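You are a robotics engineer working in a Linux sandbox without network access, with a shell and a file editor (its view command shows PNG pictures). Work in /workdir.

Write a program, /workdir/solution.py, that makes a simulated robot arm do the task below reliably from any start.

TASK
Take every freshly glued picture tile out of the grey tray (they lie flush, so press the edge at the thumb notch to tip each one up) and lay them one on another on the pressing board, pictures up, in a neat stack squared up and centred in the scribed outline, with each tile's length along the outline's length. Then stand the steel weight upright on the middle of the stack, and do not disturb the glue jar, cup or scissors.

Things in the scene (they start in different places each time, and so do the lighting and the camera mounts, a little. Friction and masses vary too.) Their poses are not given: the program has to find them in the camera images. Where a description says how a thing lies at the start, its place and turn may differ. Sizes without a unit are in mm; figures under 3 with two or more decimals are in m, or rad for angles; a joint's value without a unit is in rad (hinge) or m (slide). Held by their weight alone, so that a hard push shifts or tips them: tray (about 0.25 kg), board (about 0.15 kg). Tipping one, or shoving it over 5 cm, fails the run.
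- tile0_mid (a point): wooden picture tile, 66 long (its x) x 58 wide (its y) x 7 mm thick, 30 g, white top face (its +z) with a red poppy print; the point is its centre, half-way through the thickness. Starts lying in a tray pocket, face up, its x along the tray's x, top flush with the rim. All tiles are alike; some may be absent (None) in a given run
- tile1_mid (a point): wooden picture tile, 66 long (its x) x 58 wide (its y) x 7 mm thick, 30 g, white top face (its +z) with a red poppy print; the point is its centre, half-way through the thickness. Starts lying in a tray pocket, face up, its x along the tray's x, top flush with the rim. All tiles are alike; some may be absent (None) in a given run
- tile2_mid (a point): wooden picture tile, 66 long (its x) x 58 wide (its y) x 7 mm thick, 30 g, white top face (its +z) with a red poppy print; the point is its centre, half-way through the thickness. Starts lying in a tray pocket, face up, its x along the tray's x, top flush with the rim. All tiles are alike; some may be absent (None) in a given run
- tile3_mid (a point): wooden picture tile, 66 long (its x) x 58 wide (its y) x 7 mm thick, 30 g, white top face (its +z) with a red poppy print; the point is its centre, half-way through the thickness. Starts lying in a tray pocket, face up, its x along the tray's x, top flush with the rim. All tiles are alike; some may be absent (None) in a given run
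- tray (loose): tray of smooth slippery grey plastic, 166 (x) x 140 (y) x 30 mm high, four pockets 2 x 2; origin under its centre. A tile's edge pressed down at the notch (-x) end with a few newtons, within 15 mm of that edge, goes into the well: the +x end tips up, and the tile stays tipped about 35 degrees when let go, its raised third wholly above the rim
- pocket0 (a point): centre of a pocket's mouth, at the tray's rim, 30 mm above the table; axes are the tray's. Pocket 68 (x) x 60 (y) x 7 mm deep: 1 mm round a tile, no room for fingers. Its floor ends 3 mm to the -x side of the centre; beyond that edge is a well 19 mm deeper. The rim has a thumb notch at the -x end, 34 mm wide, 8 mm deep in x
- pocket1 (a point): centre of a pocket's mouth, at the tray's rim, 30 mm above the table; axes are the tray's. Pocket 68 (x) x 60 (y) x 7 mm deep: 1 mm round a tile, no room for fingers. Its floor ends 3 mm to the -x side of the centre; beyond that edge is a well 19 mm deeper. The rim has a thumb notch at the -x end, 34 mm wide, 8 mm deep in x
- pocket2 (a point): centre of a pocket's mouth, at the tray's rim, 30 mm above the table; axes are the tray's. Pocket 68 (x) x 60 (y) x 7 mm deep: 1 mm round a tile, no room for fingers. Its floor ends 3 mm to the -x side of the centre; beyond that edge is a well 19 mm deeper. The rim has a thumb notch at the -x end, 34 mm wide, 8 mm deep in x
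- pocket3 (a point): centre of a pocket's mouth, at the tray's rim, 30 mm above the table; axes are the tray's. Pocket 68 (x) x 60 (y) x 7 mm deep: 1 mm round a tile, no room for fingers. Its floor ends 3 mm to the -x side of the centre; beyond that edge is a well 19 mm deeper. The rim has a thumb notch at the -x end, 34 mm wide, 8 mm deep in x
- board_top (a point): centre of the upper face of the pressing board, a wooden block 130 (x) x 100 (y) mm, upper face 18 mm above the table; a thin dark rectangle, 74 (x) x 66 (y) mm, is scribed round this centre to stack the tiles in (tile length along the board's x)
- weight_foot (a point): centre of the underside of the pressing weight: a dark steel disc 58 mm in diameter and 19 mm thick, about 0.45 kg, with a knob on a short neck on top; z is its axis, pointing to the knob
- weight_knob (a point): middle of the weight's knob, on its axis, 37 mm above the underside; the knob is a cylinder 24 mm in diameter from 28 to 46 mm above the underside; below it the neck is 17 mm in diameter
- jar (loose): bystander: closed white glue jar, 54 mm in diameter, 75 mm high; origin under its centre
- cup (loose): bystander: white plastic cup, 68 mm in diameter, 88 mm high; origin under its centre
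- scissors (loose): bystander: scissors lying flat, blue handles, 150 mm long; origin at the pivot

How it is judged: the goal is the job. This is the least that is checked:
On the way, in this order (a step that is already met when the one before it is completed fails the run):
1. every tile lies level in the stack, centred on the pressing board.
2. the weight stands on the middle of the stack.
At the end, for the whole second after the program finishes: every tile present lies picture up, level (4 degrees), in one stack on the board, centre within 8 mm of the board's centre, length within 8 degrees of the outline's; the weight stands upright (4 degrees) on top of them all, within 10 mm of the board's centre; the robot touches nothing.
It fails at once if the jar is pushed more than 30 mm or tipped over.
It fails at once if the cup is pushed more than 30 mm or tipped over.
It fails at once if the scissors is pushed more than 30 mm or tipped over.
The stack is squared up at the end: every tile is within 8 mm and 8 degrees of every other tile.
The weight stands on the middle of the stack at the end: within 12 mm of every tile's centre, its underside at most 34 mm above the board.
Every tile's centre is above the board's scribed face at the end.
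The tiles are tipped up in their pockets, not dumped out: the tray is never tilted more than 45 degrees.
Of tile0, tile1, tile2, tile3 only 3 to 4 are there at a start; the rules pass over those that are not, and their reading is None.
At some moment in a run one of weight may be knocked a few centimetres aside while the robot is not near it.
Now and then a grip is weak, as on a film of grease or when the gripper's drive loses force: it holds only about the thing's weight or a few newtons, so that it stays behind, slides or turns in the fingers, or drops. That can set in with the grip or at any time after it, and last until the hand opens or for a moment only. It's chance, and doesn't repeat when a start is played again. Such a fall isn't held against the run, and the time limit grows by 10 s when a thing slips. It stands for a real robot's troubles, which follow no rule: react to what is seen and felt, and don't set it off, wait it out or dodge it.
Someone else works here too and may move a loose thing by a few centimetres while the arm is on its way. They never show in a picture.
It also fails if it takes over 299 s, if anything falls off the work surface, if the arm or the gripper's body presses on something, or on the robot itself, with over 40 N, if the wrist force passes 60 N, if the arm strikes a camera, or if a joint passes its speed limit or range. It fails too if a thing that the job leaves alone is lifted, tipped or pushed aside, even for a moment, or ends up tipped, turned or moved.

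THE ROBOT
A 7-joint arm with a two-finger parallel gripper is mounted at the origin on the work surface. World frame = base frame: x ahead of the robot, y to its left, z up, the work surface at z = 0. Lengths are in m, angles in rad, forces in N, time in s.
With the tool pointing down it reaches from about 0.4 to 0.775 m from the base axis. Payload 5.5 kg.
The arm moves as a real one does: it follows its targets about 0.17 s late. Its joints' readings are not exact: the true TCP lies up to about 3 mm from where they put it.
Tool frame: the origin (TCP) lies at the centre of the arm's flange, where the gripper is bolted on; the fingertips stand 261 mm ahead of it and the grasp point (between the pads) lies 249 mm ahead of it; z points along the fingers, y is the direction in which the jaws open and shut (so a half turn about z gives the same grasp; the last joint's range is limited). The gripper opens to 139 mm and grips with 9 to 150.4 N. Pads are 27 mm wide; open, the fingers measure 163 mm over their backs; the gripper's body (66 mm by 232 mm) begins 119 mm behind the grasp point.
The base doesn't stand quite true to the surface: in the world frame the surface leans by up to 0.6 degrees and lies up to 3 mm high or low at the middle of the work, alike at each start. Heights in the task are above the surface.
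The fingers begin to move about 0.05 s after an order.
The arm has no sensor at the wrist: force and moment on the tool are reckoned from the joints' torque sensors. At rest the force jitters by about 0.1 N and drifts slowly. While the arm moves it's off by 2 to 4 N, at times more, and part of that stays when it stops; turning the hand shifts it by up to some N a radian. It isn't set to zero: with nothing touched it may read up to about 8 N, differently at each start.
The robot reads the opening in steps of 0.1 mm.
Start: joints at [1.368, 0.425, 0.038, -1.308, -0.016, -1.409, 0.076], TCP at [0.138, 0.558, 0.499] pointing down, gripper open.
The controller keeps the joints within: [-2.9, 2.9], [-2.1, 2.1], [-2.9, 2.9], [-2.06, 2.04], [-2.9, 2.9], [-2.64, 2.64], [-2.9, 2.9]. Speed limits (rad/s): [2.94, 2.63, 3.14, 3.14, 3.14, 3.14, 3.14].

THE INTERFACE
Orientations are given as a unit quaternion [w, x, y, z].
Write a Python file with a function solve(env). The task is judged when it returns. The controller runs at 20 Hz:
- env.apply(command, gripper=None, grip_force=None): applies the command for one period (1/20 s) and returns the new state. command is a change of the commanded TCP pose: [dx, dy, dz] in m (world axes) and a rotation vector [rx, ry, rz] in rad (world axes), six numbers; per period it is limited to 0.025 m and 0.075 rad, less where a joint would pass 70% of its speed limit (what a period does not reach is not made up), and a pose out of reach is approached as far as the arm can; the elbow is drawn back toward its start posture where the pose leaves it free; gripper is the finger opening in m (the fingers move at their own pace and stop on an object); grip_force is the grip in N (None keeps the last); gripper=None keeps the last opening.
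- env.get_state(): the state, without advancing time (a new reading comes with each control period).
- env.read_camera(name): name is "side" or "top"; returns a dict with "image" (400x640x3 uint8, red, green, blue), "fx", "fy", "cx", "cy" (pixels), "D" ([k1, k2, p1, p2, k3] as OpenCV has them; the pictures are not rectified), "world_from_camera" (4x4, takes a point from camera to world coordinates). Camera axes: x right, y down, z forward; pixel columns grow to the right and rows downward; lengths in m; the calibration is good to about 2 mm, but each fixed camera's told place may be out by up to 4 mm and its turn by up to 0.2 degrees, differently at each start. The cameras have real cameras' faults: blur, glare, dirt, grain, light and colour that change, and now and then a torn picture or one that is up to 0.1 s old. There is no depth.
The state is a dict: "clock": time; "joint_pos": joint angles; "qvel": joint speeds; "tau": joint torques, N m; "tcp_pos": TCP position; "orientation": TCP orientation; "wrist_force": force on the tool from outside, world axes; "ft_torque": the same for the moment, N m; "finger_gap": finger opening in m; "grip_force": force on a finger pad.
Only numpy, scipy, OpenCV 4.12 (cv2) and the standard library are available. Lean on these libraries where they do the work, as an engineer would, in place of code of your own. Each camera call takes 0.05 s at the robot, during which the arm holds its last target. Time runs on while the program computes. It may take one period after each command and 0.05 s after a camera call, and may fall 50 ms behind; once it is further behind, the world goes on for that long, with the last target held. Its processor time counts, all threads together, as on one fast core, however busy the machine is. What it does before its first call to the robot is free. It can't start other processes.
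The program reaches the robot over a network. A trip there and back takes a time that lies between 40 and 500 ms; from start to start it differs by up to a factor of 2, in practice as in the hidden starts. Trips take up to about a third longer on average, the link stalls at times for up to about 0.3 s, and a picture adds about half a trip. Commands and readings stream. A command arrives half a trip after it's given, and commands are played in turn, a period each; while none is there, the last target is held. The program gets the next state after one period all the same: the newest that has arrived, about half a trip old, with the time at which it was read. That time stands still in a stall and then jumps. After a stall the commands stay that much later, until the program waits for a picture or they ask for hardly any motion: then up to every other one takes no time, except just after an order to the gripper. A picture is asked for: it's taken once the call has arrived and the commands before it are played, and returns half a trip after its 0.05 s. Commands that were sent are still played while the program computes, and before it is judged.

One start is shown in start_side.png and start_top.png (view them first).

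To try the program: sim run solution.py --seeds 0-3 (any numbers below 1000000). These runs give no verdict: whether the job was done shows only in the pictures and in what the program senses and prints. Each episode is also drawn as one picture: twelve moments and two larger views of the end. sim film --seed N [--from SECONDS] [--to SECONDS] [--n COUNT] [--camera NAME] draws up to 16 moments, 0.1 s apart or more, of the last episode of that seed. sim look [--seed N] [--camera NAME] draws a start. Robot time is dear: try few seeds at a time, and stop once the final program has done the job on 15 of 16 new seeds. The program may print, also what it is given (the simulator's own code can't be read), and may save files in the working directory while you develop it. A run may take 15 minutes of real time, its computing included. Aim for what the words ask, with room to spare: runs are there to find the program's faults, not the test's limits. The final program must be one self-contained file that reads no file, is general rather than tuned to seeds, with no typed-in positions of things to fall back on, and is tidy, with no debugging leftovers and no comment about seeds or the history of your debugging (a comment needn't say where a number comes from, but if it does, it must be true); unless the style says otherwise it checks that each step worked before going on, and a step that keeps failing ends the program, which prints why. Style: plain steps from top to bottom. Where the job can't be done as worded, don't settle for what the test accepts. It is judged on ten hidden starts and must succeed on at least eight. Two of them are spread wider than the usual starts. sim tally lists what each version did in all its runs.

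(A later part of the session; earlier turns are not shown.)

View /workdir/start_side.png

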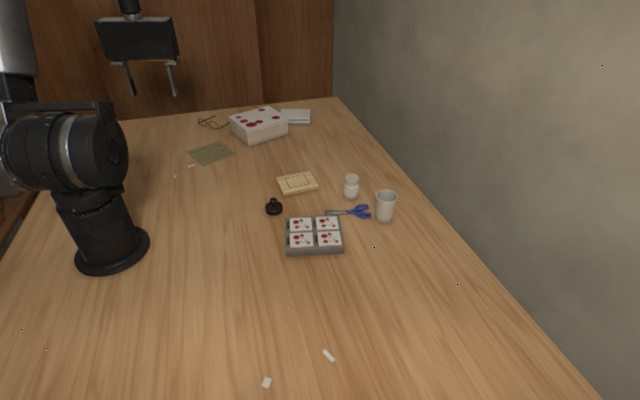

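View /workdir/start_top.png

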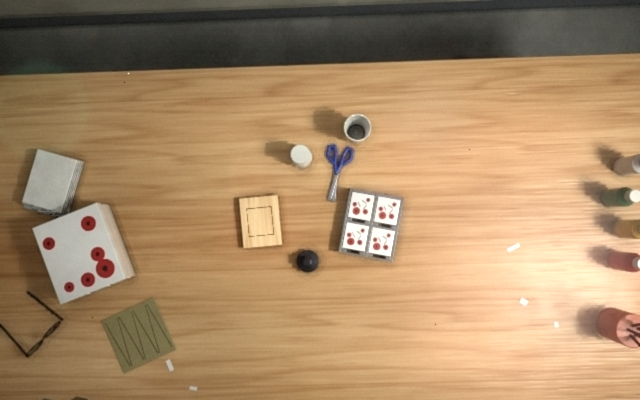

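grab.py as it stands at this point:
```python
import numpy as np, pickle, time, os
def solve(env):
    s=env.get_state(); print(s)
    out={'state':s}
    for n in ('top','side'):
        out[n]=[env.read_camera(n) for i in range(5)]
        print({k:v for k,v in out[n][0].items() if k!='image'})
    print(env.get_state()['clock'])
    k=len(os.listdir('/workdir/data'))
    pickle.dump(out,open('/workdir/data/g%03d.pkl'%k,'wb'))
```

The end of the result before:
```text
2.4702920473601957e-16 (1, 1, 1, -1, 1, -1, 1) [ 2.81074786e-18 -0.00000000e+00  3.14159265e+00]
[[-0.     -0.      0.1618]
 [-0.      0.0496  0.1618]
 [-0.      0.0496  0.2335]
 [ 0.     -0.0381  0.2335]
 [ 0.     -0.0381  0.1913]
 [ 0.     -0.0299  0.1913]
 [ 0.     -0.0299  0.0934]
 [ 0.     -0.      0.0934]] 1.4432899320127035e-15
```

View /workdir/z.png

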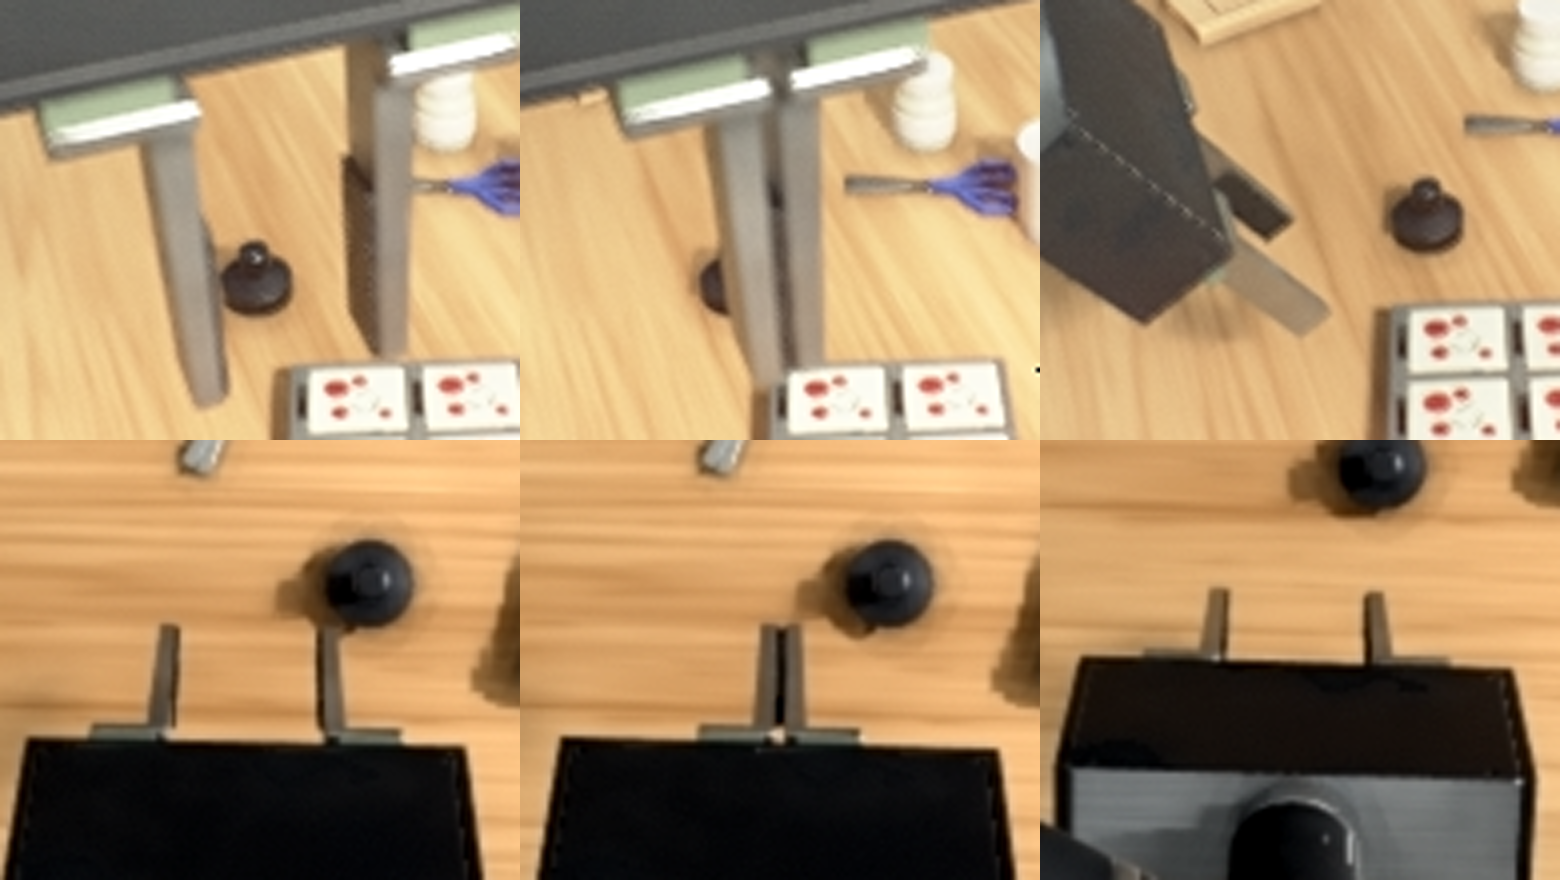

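```bash
cd /workdir; cat > meas.py <<'E'
import numpy as np,pickle,cv2
from scipy.optimize import least_squares
from scipy.ndimage import map_coordinates
from scipy.special import erf
def proj(c,P):
    T=np.linalg.inv(c['world_from_camera']);K=np.array([[c['fx'],0,c['cx']],[0,c['fy'],c['cy']],[0,0,1]])
    return cv2.projectPoints(P.reshape(-1,3),cv2.Rodrigues(T[:3,:3])[0],T[:3,3],K,c['D'])[0].reshape(P.shape[:-1]+(2,)).astype('f4')
def rect(c,im,x,y,yaw,z,hx,hy,s):
    X,Y=np.meshgrid(np.arange(-hx,hx+1e-9,s),np.arange(hy,-hy-1e-9,-s))
    P=np.stack([x+X*np.cos(yaw)-Y*np.sin(yaw),y+X*np.sin(yaw)+Y*np.cos(yaw),z+0*X],-1)
    return cv2.remap(im,proj(c,P),None,cv2.INTER_CUBIC),X,Y
if __name__=='__main__':
  o=[]
  for f in ('g000','g001'):
    d=pickle.load(open('data/%s.pkl'%f,'rb'))
    r=[]
    for n in ('top','side'):
        im=np.mean([k['image'] for k in d[n]],0).astype('f4')
        r.append(rect(d[n][0],im,.55,0,0,.03,.2,.4,.001)[0][...,::-1])
    o+=r
  cv2.imwrite('z.png',np.hstack(o).clip(0,255))
E
python3 meas.py
```

View /workdir/z.png

```text
[ WARN:0@0.788] global loadsave.cpp:1063 imwrite_ Unsupported depth image for selected encoder is fallbacked to CV_8U.
```

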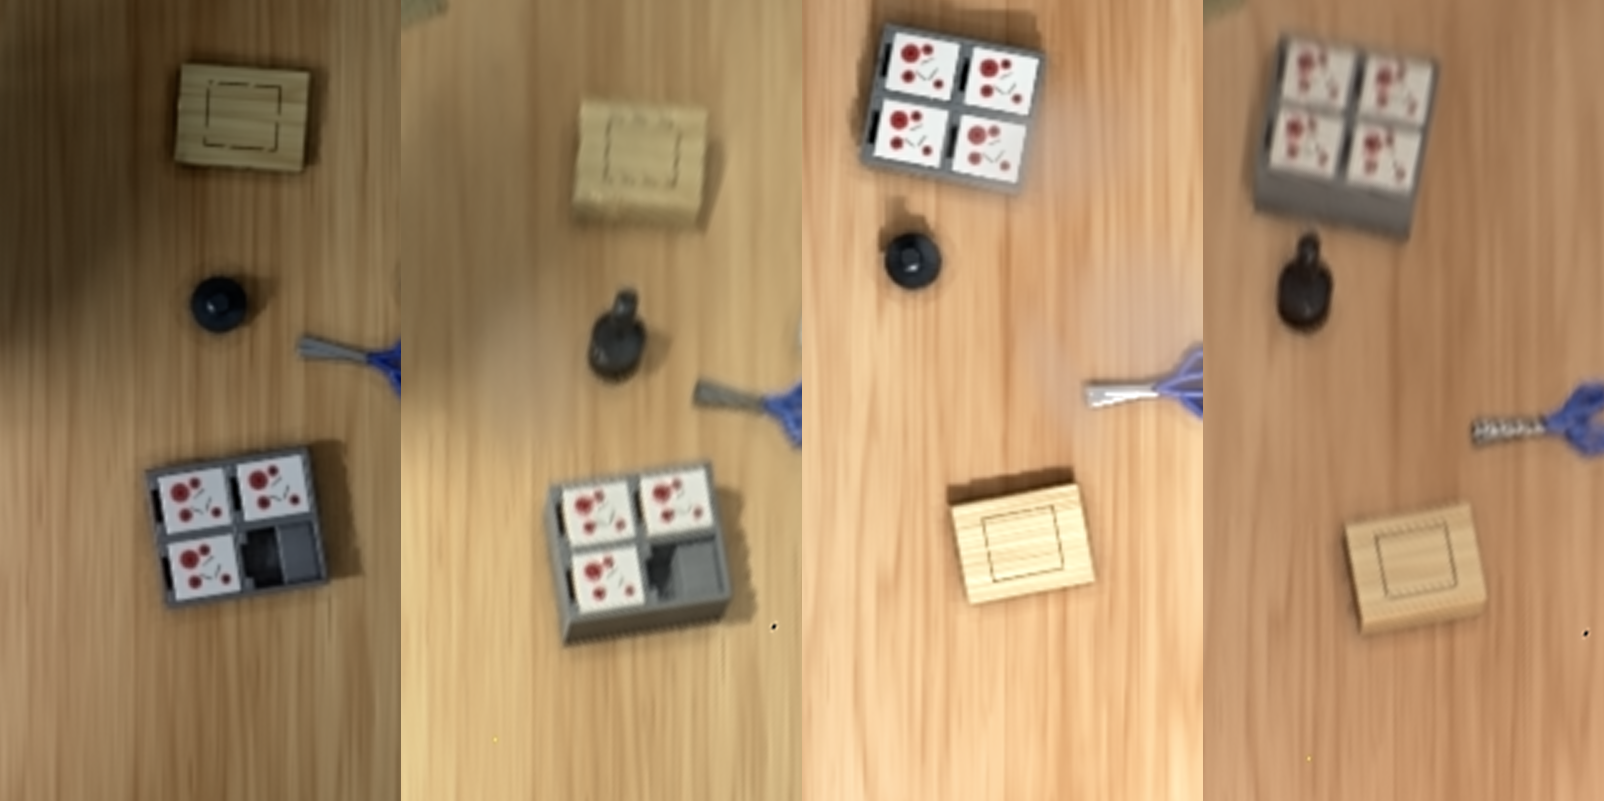

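```bash
cd /workdir; cat > meas2.py <<'E'
from meas import *
def box(X,Y,hx,hy,s): return .25*(1+erf((hx-abs(X))/s))*(1+erf((hy-abs(Y))/s))
d=pickle.load(open('data/g001.pkl','rb'));log,pics=pickle.load(open('data/ex1.pkl','rb'))
outs=[]
for c,im,p0 in ((d['top'][0],np.mean([k['image'] for k in d['top']],0),(.503,.292,-.17)),(pics[0]['top'],np.mean([pics[i]['top']['image'] for i in (0,1,2,3)],0),(.575,-.265,-.33))):
  R,X,Y=rect(c,im.astype('f4'),*p0,.03,.09,.08,.001);X=X*1e3;Y=Y*1e3
  def res(p):
    x,y,a,px,py,ox,s,hx,hy=p[:9]; D=p[9:].reshape(4,3)
    U=(X-x)*np.cos(a)+(Y-y)*np.sin(a);V=-(X-x)*np.sin(a)+(Y-y)*np.cos(a)
    t=0;dd=0;n=0
    for i in(-1,1):
      for j in(-1,1):
        u=U-ox-i*px;v=V-j*py;t=t+box(u,v,hx,hy,s);n=n+box(u+38,v,4,17,s)
        for k in D: dd=dd+.5*(1+erf((k[2]-np.hypot(u-k[0],v-k[1]))/s))
    A=np.stack([1+0*U,box(U,V,83,70,s),t,dd,n],-1).reshape(-1,5);b=R.reshape(-1,3)
    return (A@np.linalg.lstsq(A,b,rcond=None)[0]-b).ravel()
  p=np.array([0,0,0,40,33,4,5,33,29,-14,12,10,3,18,6,-12,-11,7,18,-14,5.])
  r=least_squares(res,p); print(r.x[:9].round(2),r.x[9:].reshape(4,3).round(1))
  outs.append(cv2.resize(R[...,::-1],None,fx=4,fy=4))
cv2.imwrite('z.png',np.hstack(outs).clip(0,255).astype('u1'))
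E
python3 meas2.py
```

View /workdir/z.png

```text
[-9.010e+00  1.370e+00 -1.000e-02  3.975e+01  3.395e+01  9.510e+00
  2.480e+00  3.315e+01  2.917e+01] [[-14.3  10.6   8.9]
 [  1.6  17.5   4.9]
 [-12.3 -12.3   6. ]
 [ 18.5 -14.4   4.2]]
[-3.710e+00  4.950e+00  2.000e-02  3.984e+01  3.415e+01  1.668e+01
  2.420e+00  3.325e+01  2.942e+01] [[-14.1  10.4   8.7]
 [  1.8  17.3   4.8]
 [-12.2 -12.5   5.8]
 [ 18.7 -14.8   4.1]]
```

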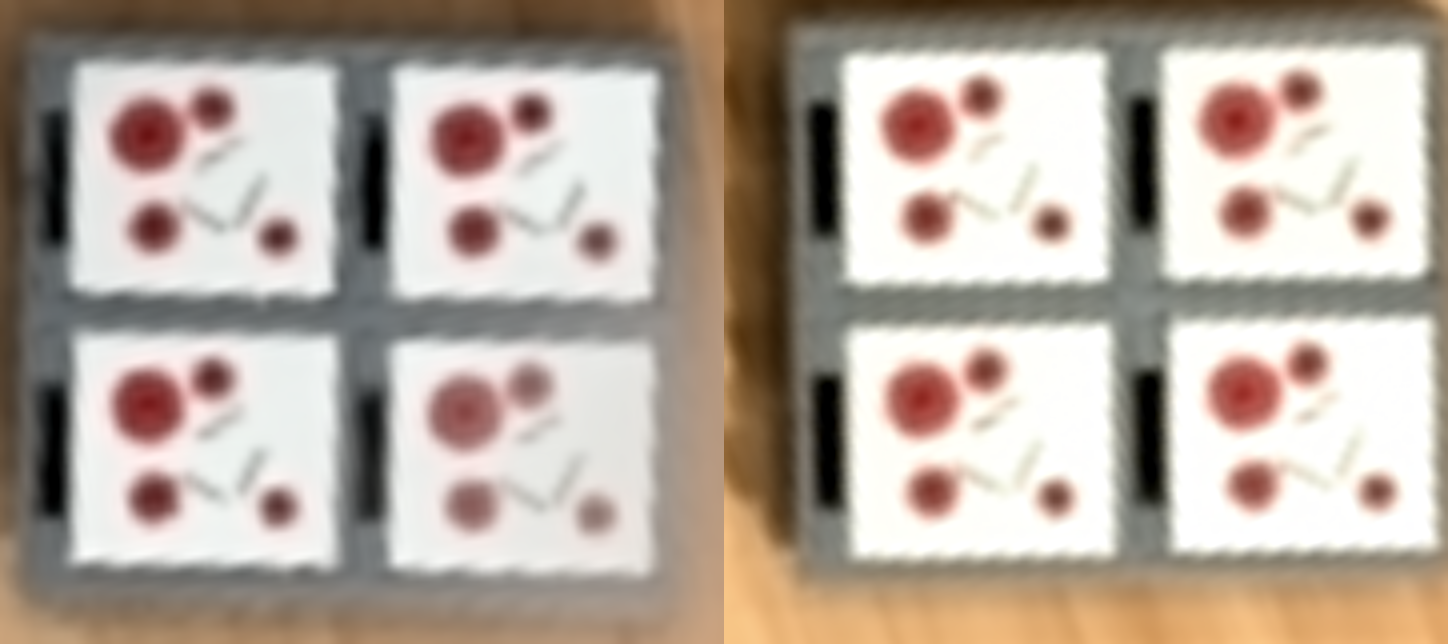

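```bash
cd /workdir; cat > ex2.py <<'E'
import numpy as np, pickle
from scipy.spatial.transform import Rotation as Ro
def solve(env):
    log=[];pics=[]
    s=env.get_state()
    P=s['tcp_pos'].copy(); R=Ro.from_quat(np.roll(s['orientation'],-1))
    def ori(yaw,lean,spin=0): return Ro.from_euler('ZYZX',[yaw,lean,spin,180],degrees=True)
    def step(c,g=None):
        s=env.apply(c,g); s['cmd']=P.copy(); log.append(s); return s
    def go(tip,Rt,g=None,y=0,w=12):
        nonlocal P,R
        p=np.array(tip)-Rt.apply([0,y,.261]); rv=(Rt*R.inv()).as_rotvec(); d=p-P
        n=int(max(np.linalg.norm(d)/.010,np.linalg.norm(rv)/.035,10))
        u=np.diff((1-np.cos(np.linspace(0,np.pi,n+1)))/2)
        for k in u: P=P+d*k; step(np.r_[d*k,rv*k],g)
        for k in range(w): step(np.zeros(6),g)
        s=log[-1]
        print(np.round(tip,3),round(s['clock'],1),np.round((s['tcp_pos']-p)*1e3,1),np.round(s['joint_pos'],2))
        P,R=p,Rt
    def down(v,dist,lim):
        nonlocal P
        i0=len(log);f0=log[-1]['wrist_force'][2]
        for k in range(int(dist/v*20)):
            P=P-[0,0,v/20]; s=step([0,0,-v/20,0,0,0])
            if s['wrist_force'][2]-f0>lim: break
        for k in range(12): step(np.zeros(6))
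        off=R.apply([0,0,.261])[2]
        print('t,cmd,z,f',[(round(s['clock'],2),round((s['cmd'][2]+off)*1e3,1),round((s['tcp_pos'][2]+off)*1e3,1),round(s['wrist_force'][2]-f0,1)) for s in log[i0::3]].__repr__().replace('np.float64',''))
    def snap(): pics.append({'state':env.get_state(),'top':env.read_camera('top'),'side':env.read_camera('side')})
    snap()
    go([.45,0,.1],ori(0,0),.08)
    go([.45,0,.012],ori(0,0),.08)
    down(.006,.02,6)
    go([.45,0,.1],ori(0,0),.08,w=0)
    a=-.18; c=np.array([.503,.292])+Ro.from_euler('z',-.17).apply([.0005,.00137,0])[:2]
    q=c+Ro.from_euler('z',a).apply([-.040-.017,-.034,0])[:2]
    Rt=ori(np.degrees(a),15,90)
    go([*q,.1],Rt,.12,.07); go([*q,.038],Rt,.12,.07)
    down(.006,.028,6); snap()
    go([*q,.1],Rt,.12,.07,w=0)
    go([.33,.05,.2],ori(0,0),.08); snap()
    pickle.dump((log,pics),open('/workdir/data/ex2.pkl','wb'))
E
sim run ex2.py --seeds 1; python3 -c "
import cv2,numpy as np,pickle
log,pics=pickle.load(open('data/ex2.pkl','rb'))
def z(i,c,x,y): return cv2.resize(pics[i][c]['image'][y:y+110,x:x+130,::-1],None,fx=5,fy=5,interpolation=cv2.INTER_CUBIC)
cv2.imwrite('z.png',np.vstack([np.hstack([z(1,'side',200,120),z(2,'side',200,120)]),np.hstack([cv2.resize(pics[2]['top']['image'][...,::-1],(650,550)),z(2,'top',140,210)])]))
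"
```

View /workdir/z.png

```text
seed 1: stopped at 0.37 s: the program stopped with an error, or used up its computing time (0.37 s)
  peaks (forces smoothed over 0.04 s; joint_speed as a share of its limit): {'wrist_N': 0.04, 'joint_speed': 0.0}
  printed:
    Traceback (most recent call last):
      File "/workdir/ex2.py", line 31, in solve
        go([.45,0,.1],ori(0,0),.08)
                      ~~~^^^^^
      File "/workdir/ex2.py", line 7, in ori
        def ori(yaw,lean,spin=0): return Ro.from_euler('ZYZX',[yaw,lean,spin,180],degrees=True)
                                         ~~~~~~~~~~~~~^^^^^^^^^^^^^^^^^^^^^^^^^^^^^^^^^^^^^^^^^
      File "scipy/spatial/transform/_rotation.pyx", line 1413, in scipy.spatial.transform._rotation.Rotation.from_euler
    ValueError: Expected axis specification to be a non-empty string of upto 3 characters, got ZYZX
1 run
Traceback (most recent call last):
  File "<string>", line 3, in <module>
    log,pics=pickle.load(open('data/ex2.pkl','rb'))
                         ~~~~^^^^^^^^^^^^^^^^^^^^^
FileNotFoundError: [Errno 2] No such file or directory: 'data/ex2.pkl'
```

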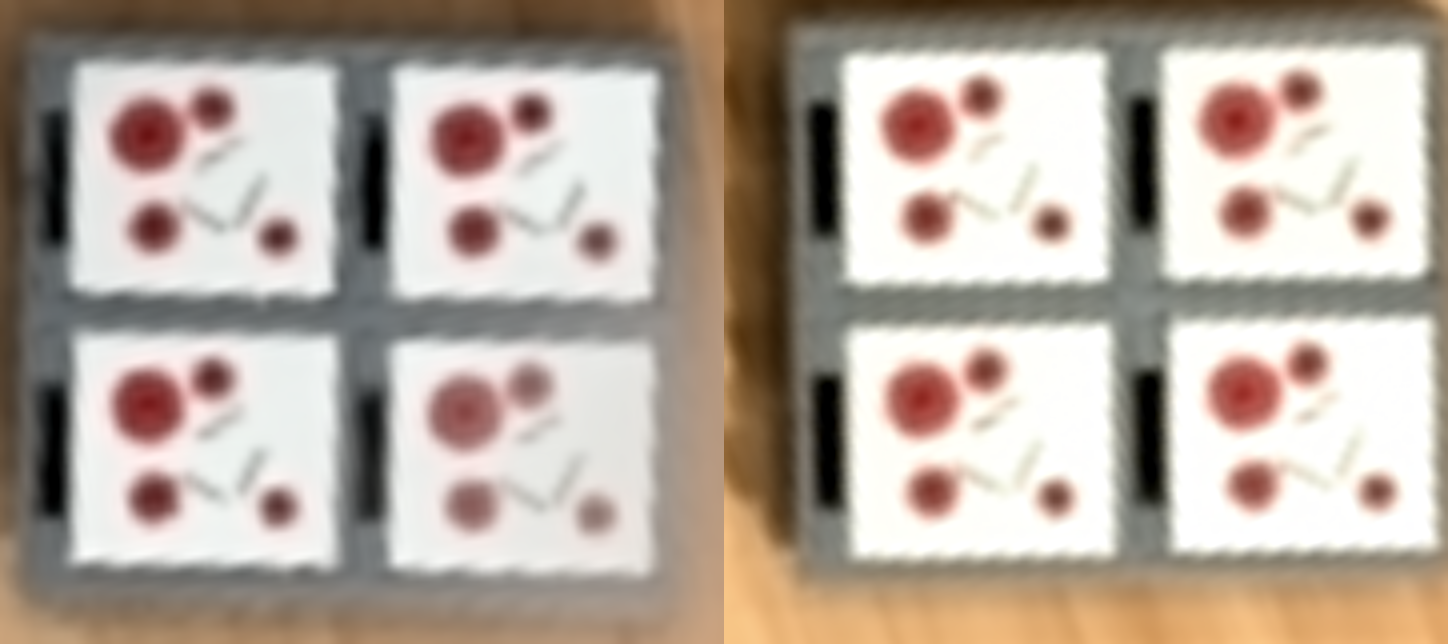

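```bash
cd /workdir; sed -i "s/Ro.from_euler('ZYZX',\[yaw,lean,spin,180\],degrees=True)/Ro.from_euler('ZYZ',[yaw,lean,spin],degrees=True)*Ro.from_euler('x',np.pi)/" ex2.py
sim run ex2.py --seeds 1; python3 -c "
import cv2,numpy as np,pickle
log,pics=pickle.load(open('data/ex2.pkl','rb'))
def z(i,c,x,y): return cv2.resize(pics[i][c]['image'][y:y+110,x:x+130,::-1],None,fx=5,fy=5,interpolation=cv2.INTER_CUBIC)
cv2.imwrite('z.png',np.vstack([np.hstack([z(1,'side',200,120),z(2,'side',200,120)]),np.hstack([cv2.resize(pics[2]['top']['image'][...,::-1],(650,550)),z(2,'top',140,210)])]))
"
```

View /workdir/z.png

```text
seed 1: ran (23.17 s)
  peaks (forces smoothed over 0.04 s; joint_speed as a share of its limit): {'wrist_N': 56.04, 'joint_speed': 0.29}
  printed:
    [0.45 0.   0.1 ] 4.2 [0.3 0.6 0.5] [ 0.39  0.42 -0.4  -1.78  0.19 -0.98 -0.09]
    [0.45  0.    0.012] 5.3 [0.3 0.4 1. ] [ 0.32  0.53 -0.32 -1.89  0.23 -0.76 -0.13]
    t,cmd,z,f [(5.33, (11.7), (12.9), (0.2)), (5.47, (10.8), (12.7), (0.4)), (5.62, (9.9), (12.3), (-0.1)), (5.77, (9.0), (11.5), (0.2)), (5.92, (8.1), (10.1), (-0.6)), (6.08, (7.2), (9.1), (-0.3)), (6.22, (6.3), (8.2), (-0.8)), (6.37, (5.4), (7.3), (-1.5)), (6.53, (4.5), (6.3), (-0.9)), (6.67, (3.6), (5.5), (-0.4)), (6.82, (2.7), (4.6), (-0.7)), (6.97, (1.8), (3.6), (-0.3)), (7.12, (0.9), (2.7), (-0.4)), (7.27, (-0.0), (1.9), (-0.7)), (7.42, (-0.9), (0.9), (-0.3)), (7.58, (-1.8), (0.0), (0.0)), (7.72, (-2.7), (-0.9), (-0.1)), (7.88, (-3.6), (-1.8), (-0.4)), (8.03, (-3.9), (-2.0), (31.7)), (8.17, (-3.9), (-2.1), (51.0)), (8.32, (-3.9), (-2.1), (52.7)), (8.47, (-3.9), (-2.1), (53.7))]
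    [0.45 0.   0.1 ] 9.0 [ -0.    0.1 -57.6] [ 0.32  0.48 -0.32 -1.86  0.2  -0.84 -0.1 ]
    [0.442 0.27  0.1  ] 11.6 [ 0.1 -0.   0.5] [ 0.46  0.46  0.13 -1.6   0.13 -1.28 -0.85]
    [0.442 0.27  0.038] 12.7 [-0.1  0.   0.6] [ 0.49  0.54  0.1  -1.66  0.14 -1.15 -0.89]
    t,cmd,z,f [(12.76, (55.8), (56.8), (0.1)), (12.93, (54.9), (57.0), (-1.1)), (13.07, (54.0), (56.2), (-1.4)), (13.22, (53.1), (54.9), (-1.3)), (13.38, (52.2), (54.0), (-0.9)), (13.53, (51.3), (53.2), (-0.7)), (13.68, (50.4), (52.3), (-1.4)), (13.82, (49.5), (51.4), (-2.7)), (13.97, (48.6), (50.5), (-2.2)), (14.12, (47.7), (49.7), (-1.6)), (14.28, (46.8), (48.8), (-1.4)), (14.42, (45.9), (48.0), (-2.0)), (14.57, (45.0), (47.0), (-2.1)), (14.72, (44.1), (46.0), (-1.3)), (14.87, (43.2), (45.1), (-2.0)), (15.03, (42.3), (44.2), (-1.6)), (15.18, (41.4), (43.3), (-1.4)), (15.32, (40.5), (42.4), (-2.6)), (15.47, (39.6), (41.4), (-1.4)), (15.62, (38.7), (40.6), (-2.5)), (15.78, (37.8), (39.7), (-2.4)), (15.93, (36.9), (39.0), (-2.2)), (16.07, (36.0), (38.1), (-1.1)), (16.23, (35.1), (37.1), (-0.9)), (16.37, (34.2), (36.3), (-1.2)), (16.52, (33.3), (35.4), (-1.3)), (16.67, (32.4), (34.5), (-0.6)), (16.82, (31.5), (33.5), (-1.3)), (16.98, (30.6), (32.6), (-1.5)), (17.12, (29.7), (31.7), (-1.1)), (17.27, (28.8), (30.9), (-0.6)), (17.43, (28.2), (29.9), (-1.7)), (17.57, (28.2), (29.1), (-1.8)), (17.73, (28.2), (28.5), (-2.0)), (17.88, (28.2), (28.5), (-1.7))]
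    [0.442 0.27  0.1  ] 18.8 [  0.1   0.5 -48.2] [ 0.53  0.53  0.04 -1.62  0.17 -1.19 -0.91]
    [0.33 0.05 0.2 ] 21.4 [0.2 0.3 0.1] [ 0.64  0.03 -0.37 -1.93  0.01 -1.19  0.27]
seed 1 drawn, picture: /workdir/pics/film_5_1.png
1 run
```

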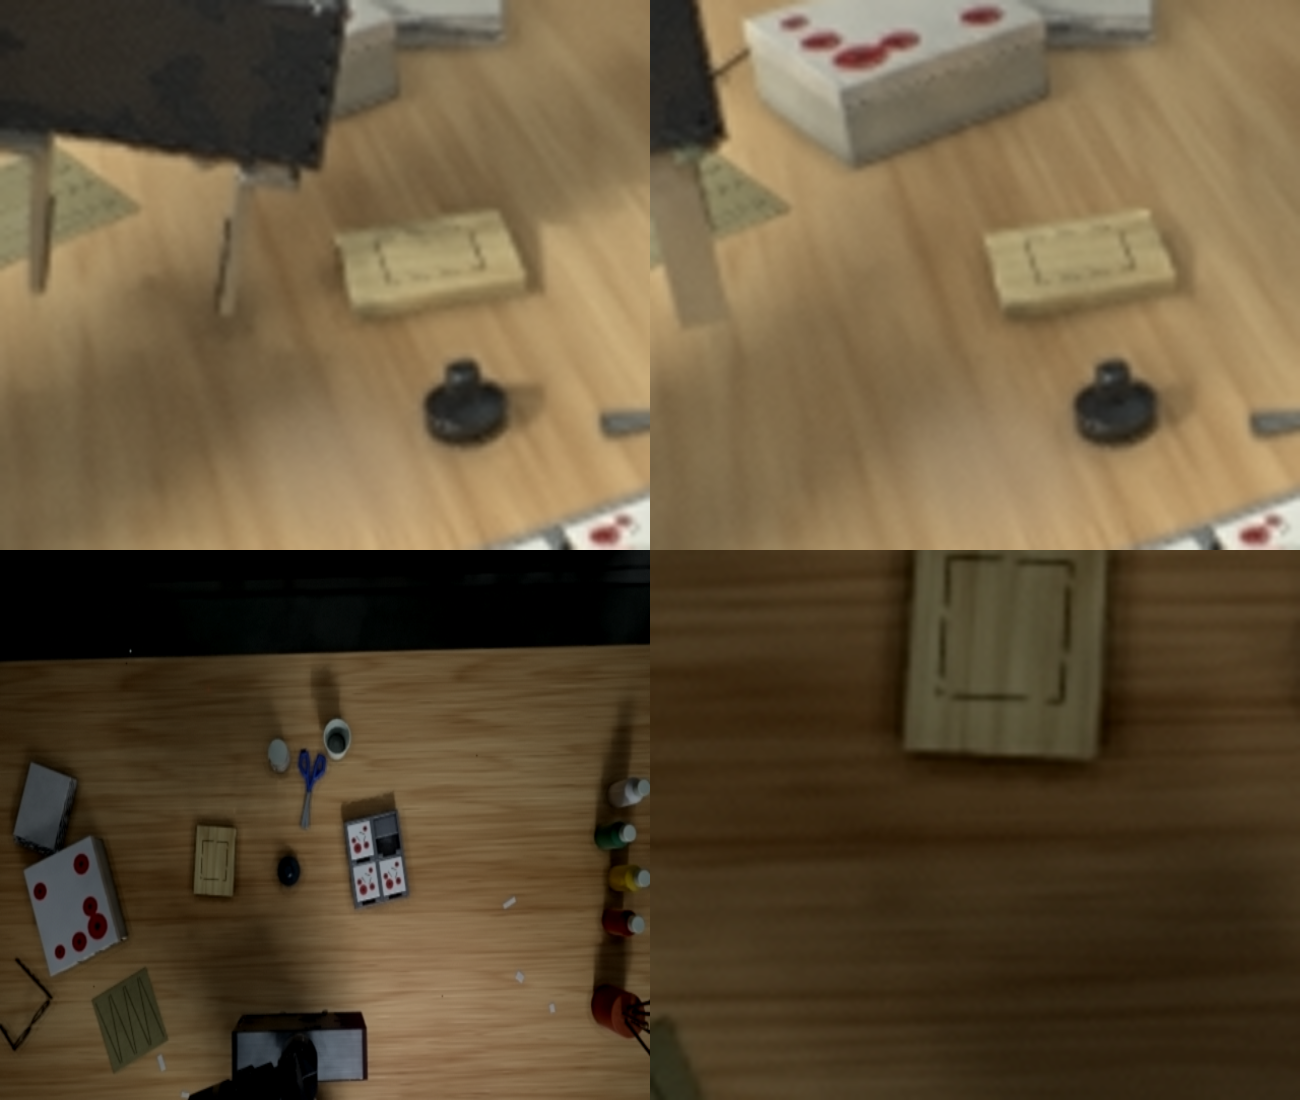

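```bash
cd /workdir; mkdir -p looks; for s in $(seq 100 159); do for c in top side; do f=$(sim look --seed $s --camera $c | cut -d' ' -f2); mv $f looks/${c}_$s.png; done; done; python3 -c "
import cv2,numpy as np
ims=[cv2.imread('looks/top_%d.png'%i)[90:340,160:480] for i in range(100,160)]
cv2.imwrite('m.png',np.vstack([np.hstack(ims[i:i+6]) for i in range(0,60,6)]))
print([(i,int(cv2.imread('looks/top_%d.png'%i)[150:300,200:440].mean()),int(cv2.imread('looks/side_%d.png'%i)[150:300,200:440].mean())) for i in range(100,160)])
"; sim run grab.py --seeds 8 | tail -1
```

View /workdir/m.png

```text
[(100, 115, 159), (101, 157, 118), (102, 154, 178), (103, 165, 128), (104, 24, 208), (105, 218, 182), (106, 6, 146), (107, 154, 110), (108, 87, 122), (109, 120, 143), (110, 170, 138), (111, 6, 133), (112, 19, 104), (113, 159, 117), (114, 4, 139), (115, 63, 134), (116, 166, 118), (117, 14, 127), (118, 210, 141), (119, 170, 147), (120, 146, 137), (121, 3, 138), (122, 15, 136), (123, 43, 143), (124, 196, 129), (125, 108, 113), (126, 183, 128), (127, 5, 147), (128, 130, 136), (129, 9, 107), (130, 183, 141), (131, 155, 132), (132, 177, 118), (133, 0, 113), (134, 113, 112), (135, 171, 141), (136, 144, 180), (137, 103, 126), (138, 159, 180), (139, 128, 147), (140, 166, 128), (141, 166, 134), (142, 29, 110), (143, 106, 201), (144, 12, 117), (145, 112, 133), (146, 176, 107), (147, 120, 113), (148, 1, 128), (149, 18, 135), (150, 155, 125), (151, 67, 164), (152, 202, 143), (153, 44, 148), (154, 206, 143), (155, 54, 139), (156, 69, 133), (157, 14, 119), (158, 139, 149), (159, 76, 132)]
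1 run
```

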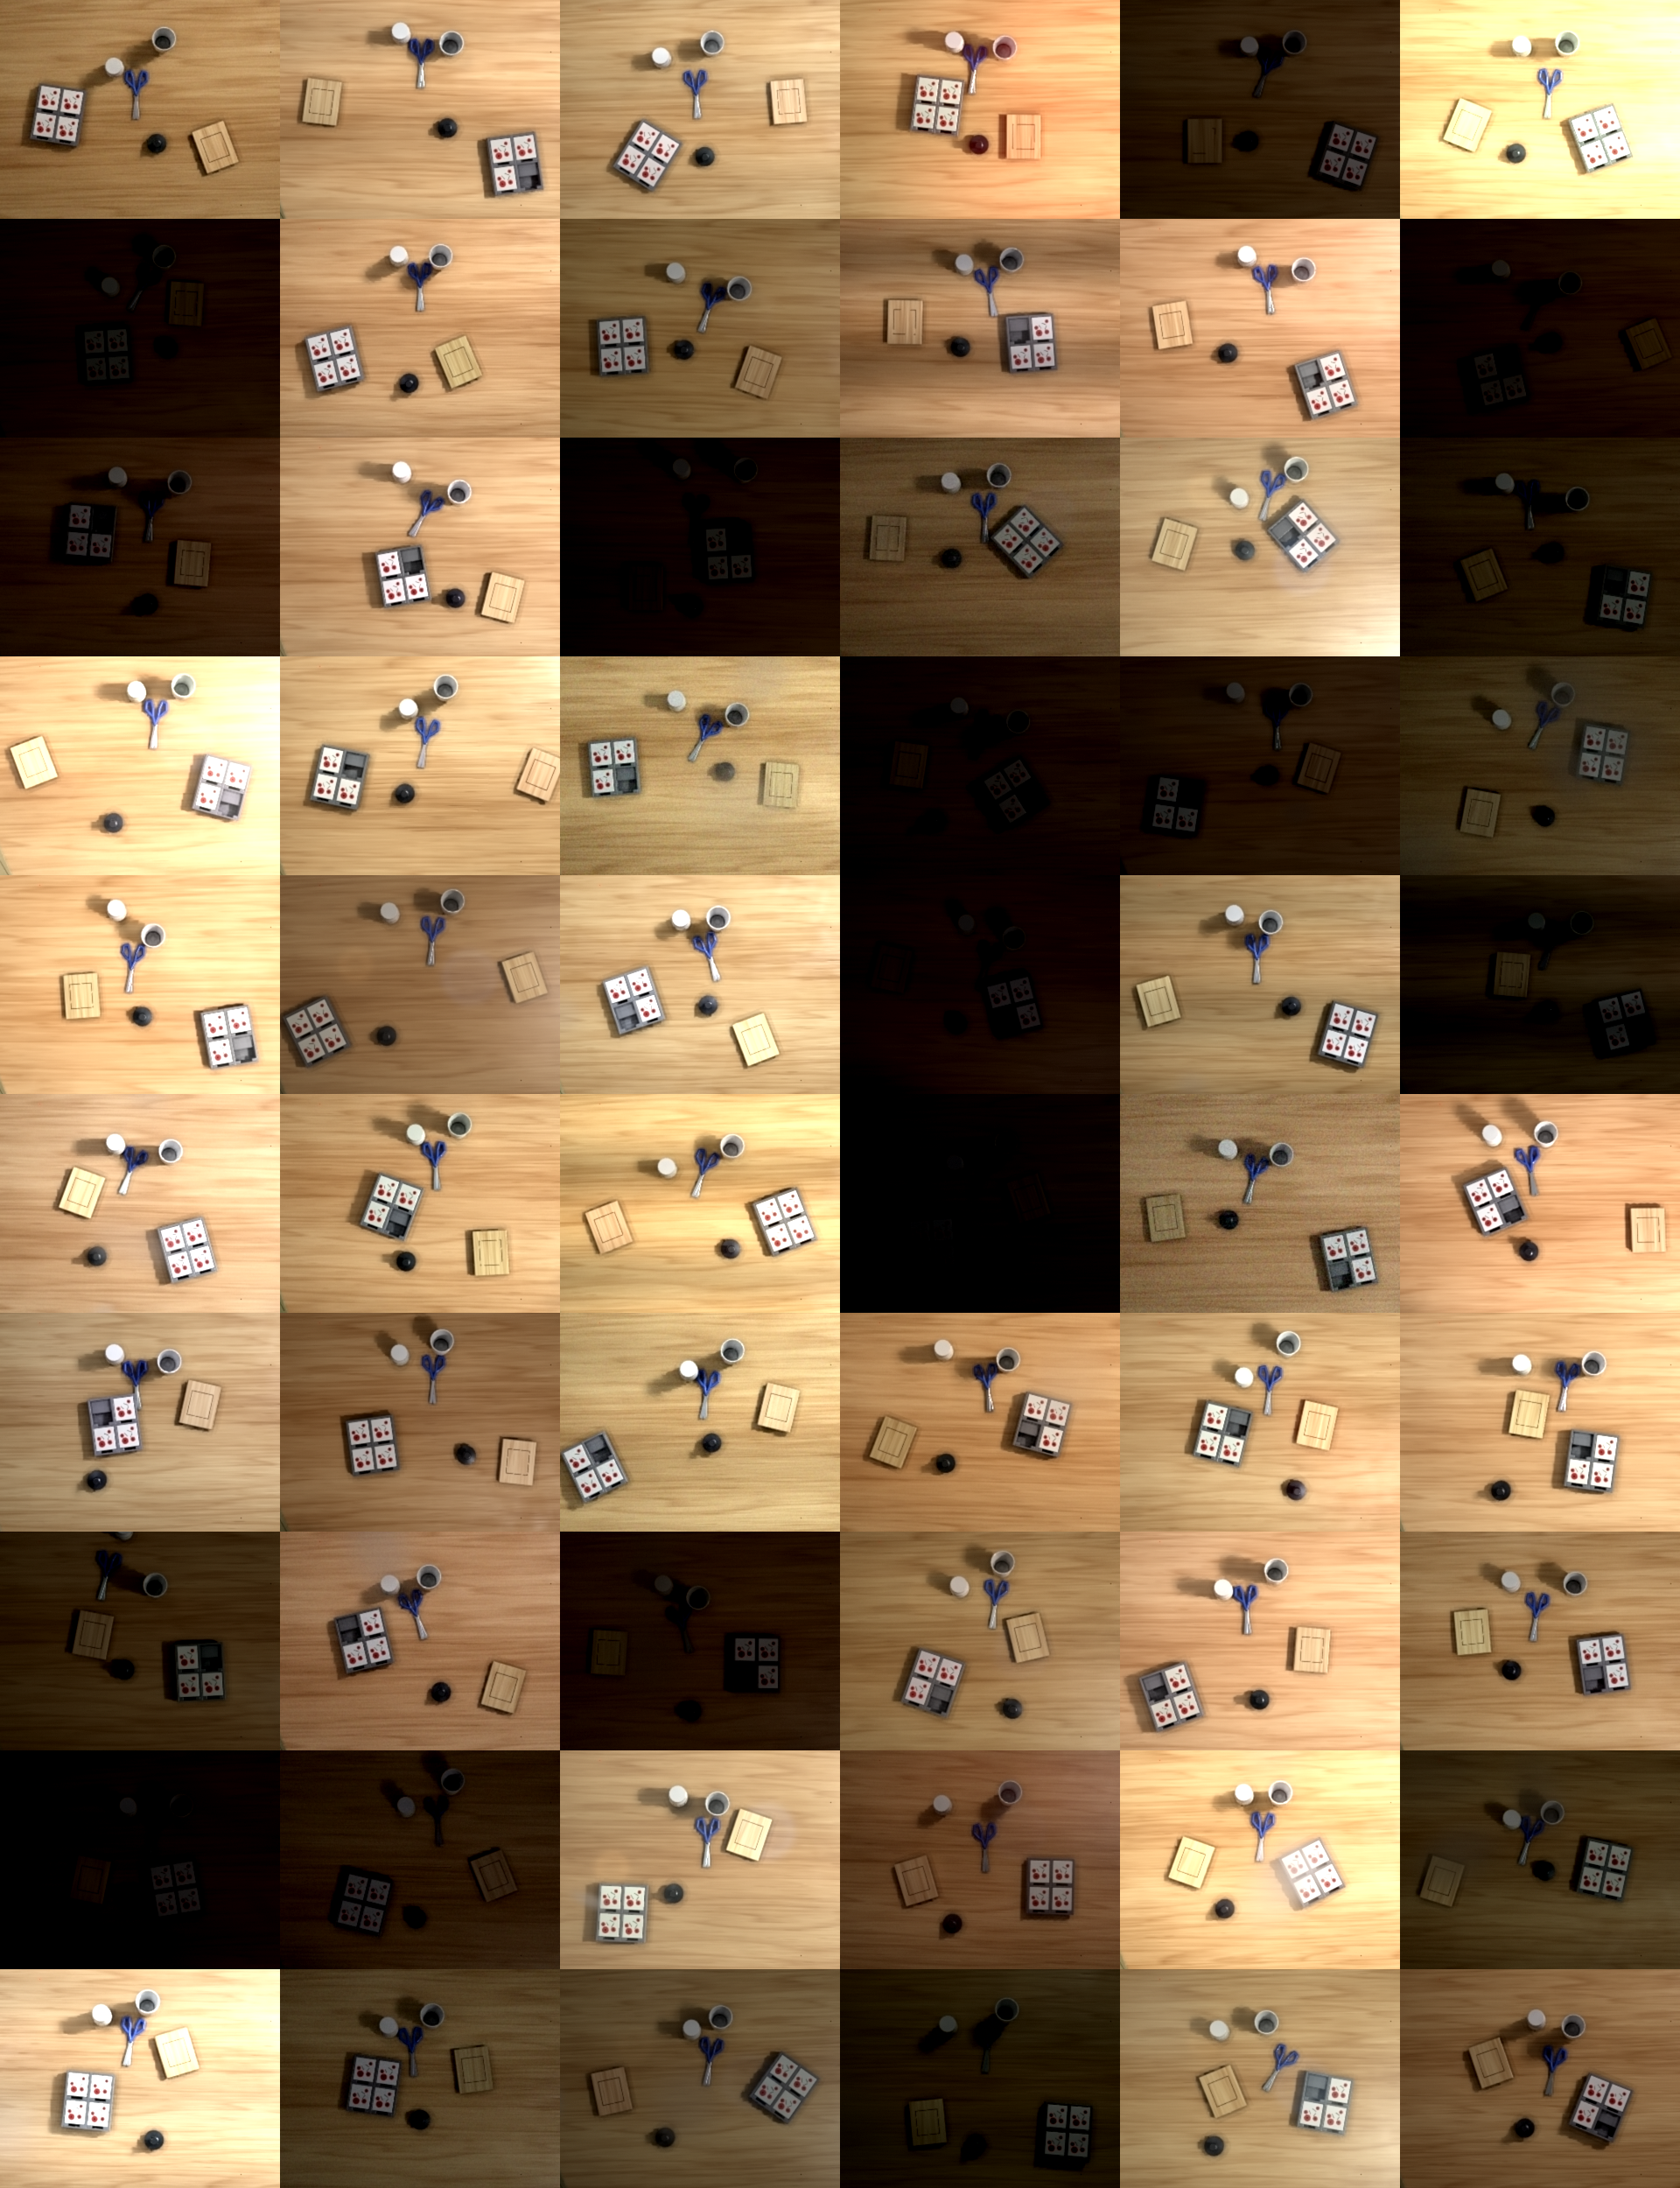

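```bash
cd /workdir; ls data; python3 -c "
import cv2,numpy as np,pickle,glob
d=pickle.load(open(sorted(glob.glob('data/g0*'))[-1],'rb'))
print([k['image'][150:300,200:440].mean((0,1)).round(1) for k in d['top']])
def g(im): 
    im=im.astype(float); return np.clip(255*(im/np.percentile(im,99.5))**.6,0,255).astype('u1')
S=[106,114,121,127,133,148]
a=[g(cv2.imread('looks/top_%d.png'%i)[90:340,160:480]) for i in S]
b=[cv2.imread('looks/side_%d.png'%i)[110:360,160:480] for i in S]
print([cv2.imread('looks/top_%d.png'%i)[150:300,200:440].max() for i in S])
c=[cv2.imread('looks/side_%d.png'%i)[110:360,160:480] for i in (104,143,136,105,138,102)]
cv2.imwrite('m.png',cv2.resize(np.vstack([np.hstack(a[:3]),np.hstack(b[:3]),np.hstack(a[3:]),np.hstack(b[3:]),np.hstack(c[:3])]),None,fx=1.7,fy=1.7,interpolation=cv2.INTER_CUBIC))
"
```

View /workdir/m.png

```text
ex1.pkl
ex2.pkl
g000.pkl
g001.pkl
g004.pkl
[array([27.8, 13. ,  2.2]), array([21.9,  8.5,  1. ]), array([12.1,  2.3,  0.3]), array([0.7, 0. , 0. ]), array([9.8, 1.6, 0.3])]
[np.uint8(36), np.uint8(32), np.uint8(33), np.uint8(36), np.uint8(15), np.uint8(29)]
```

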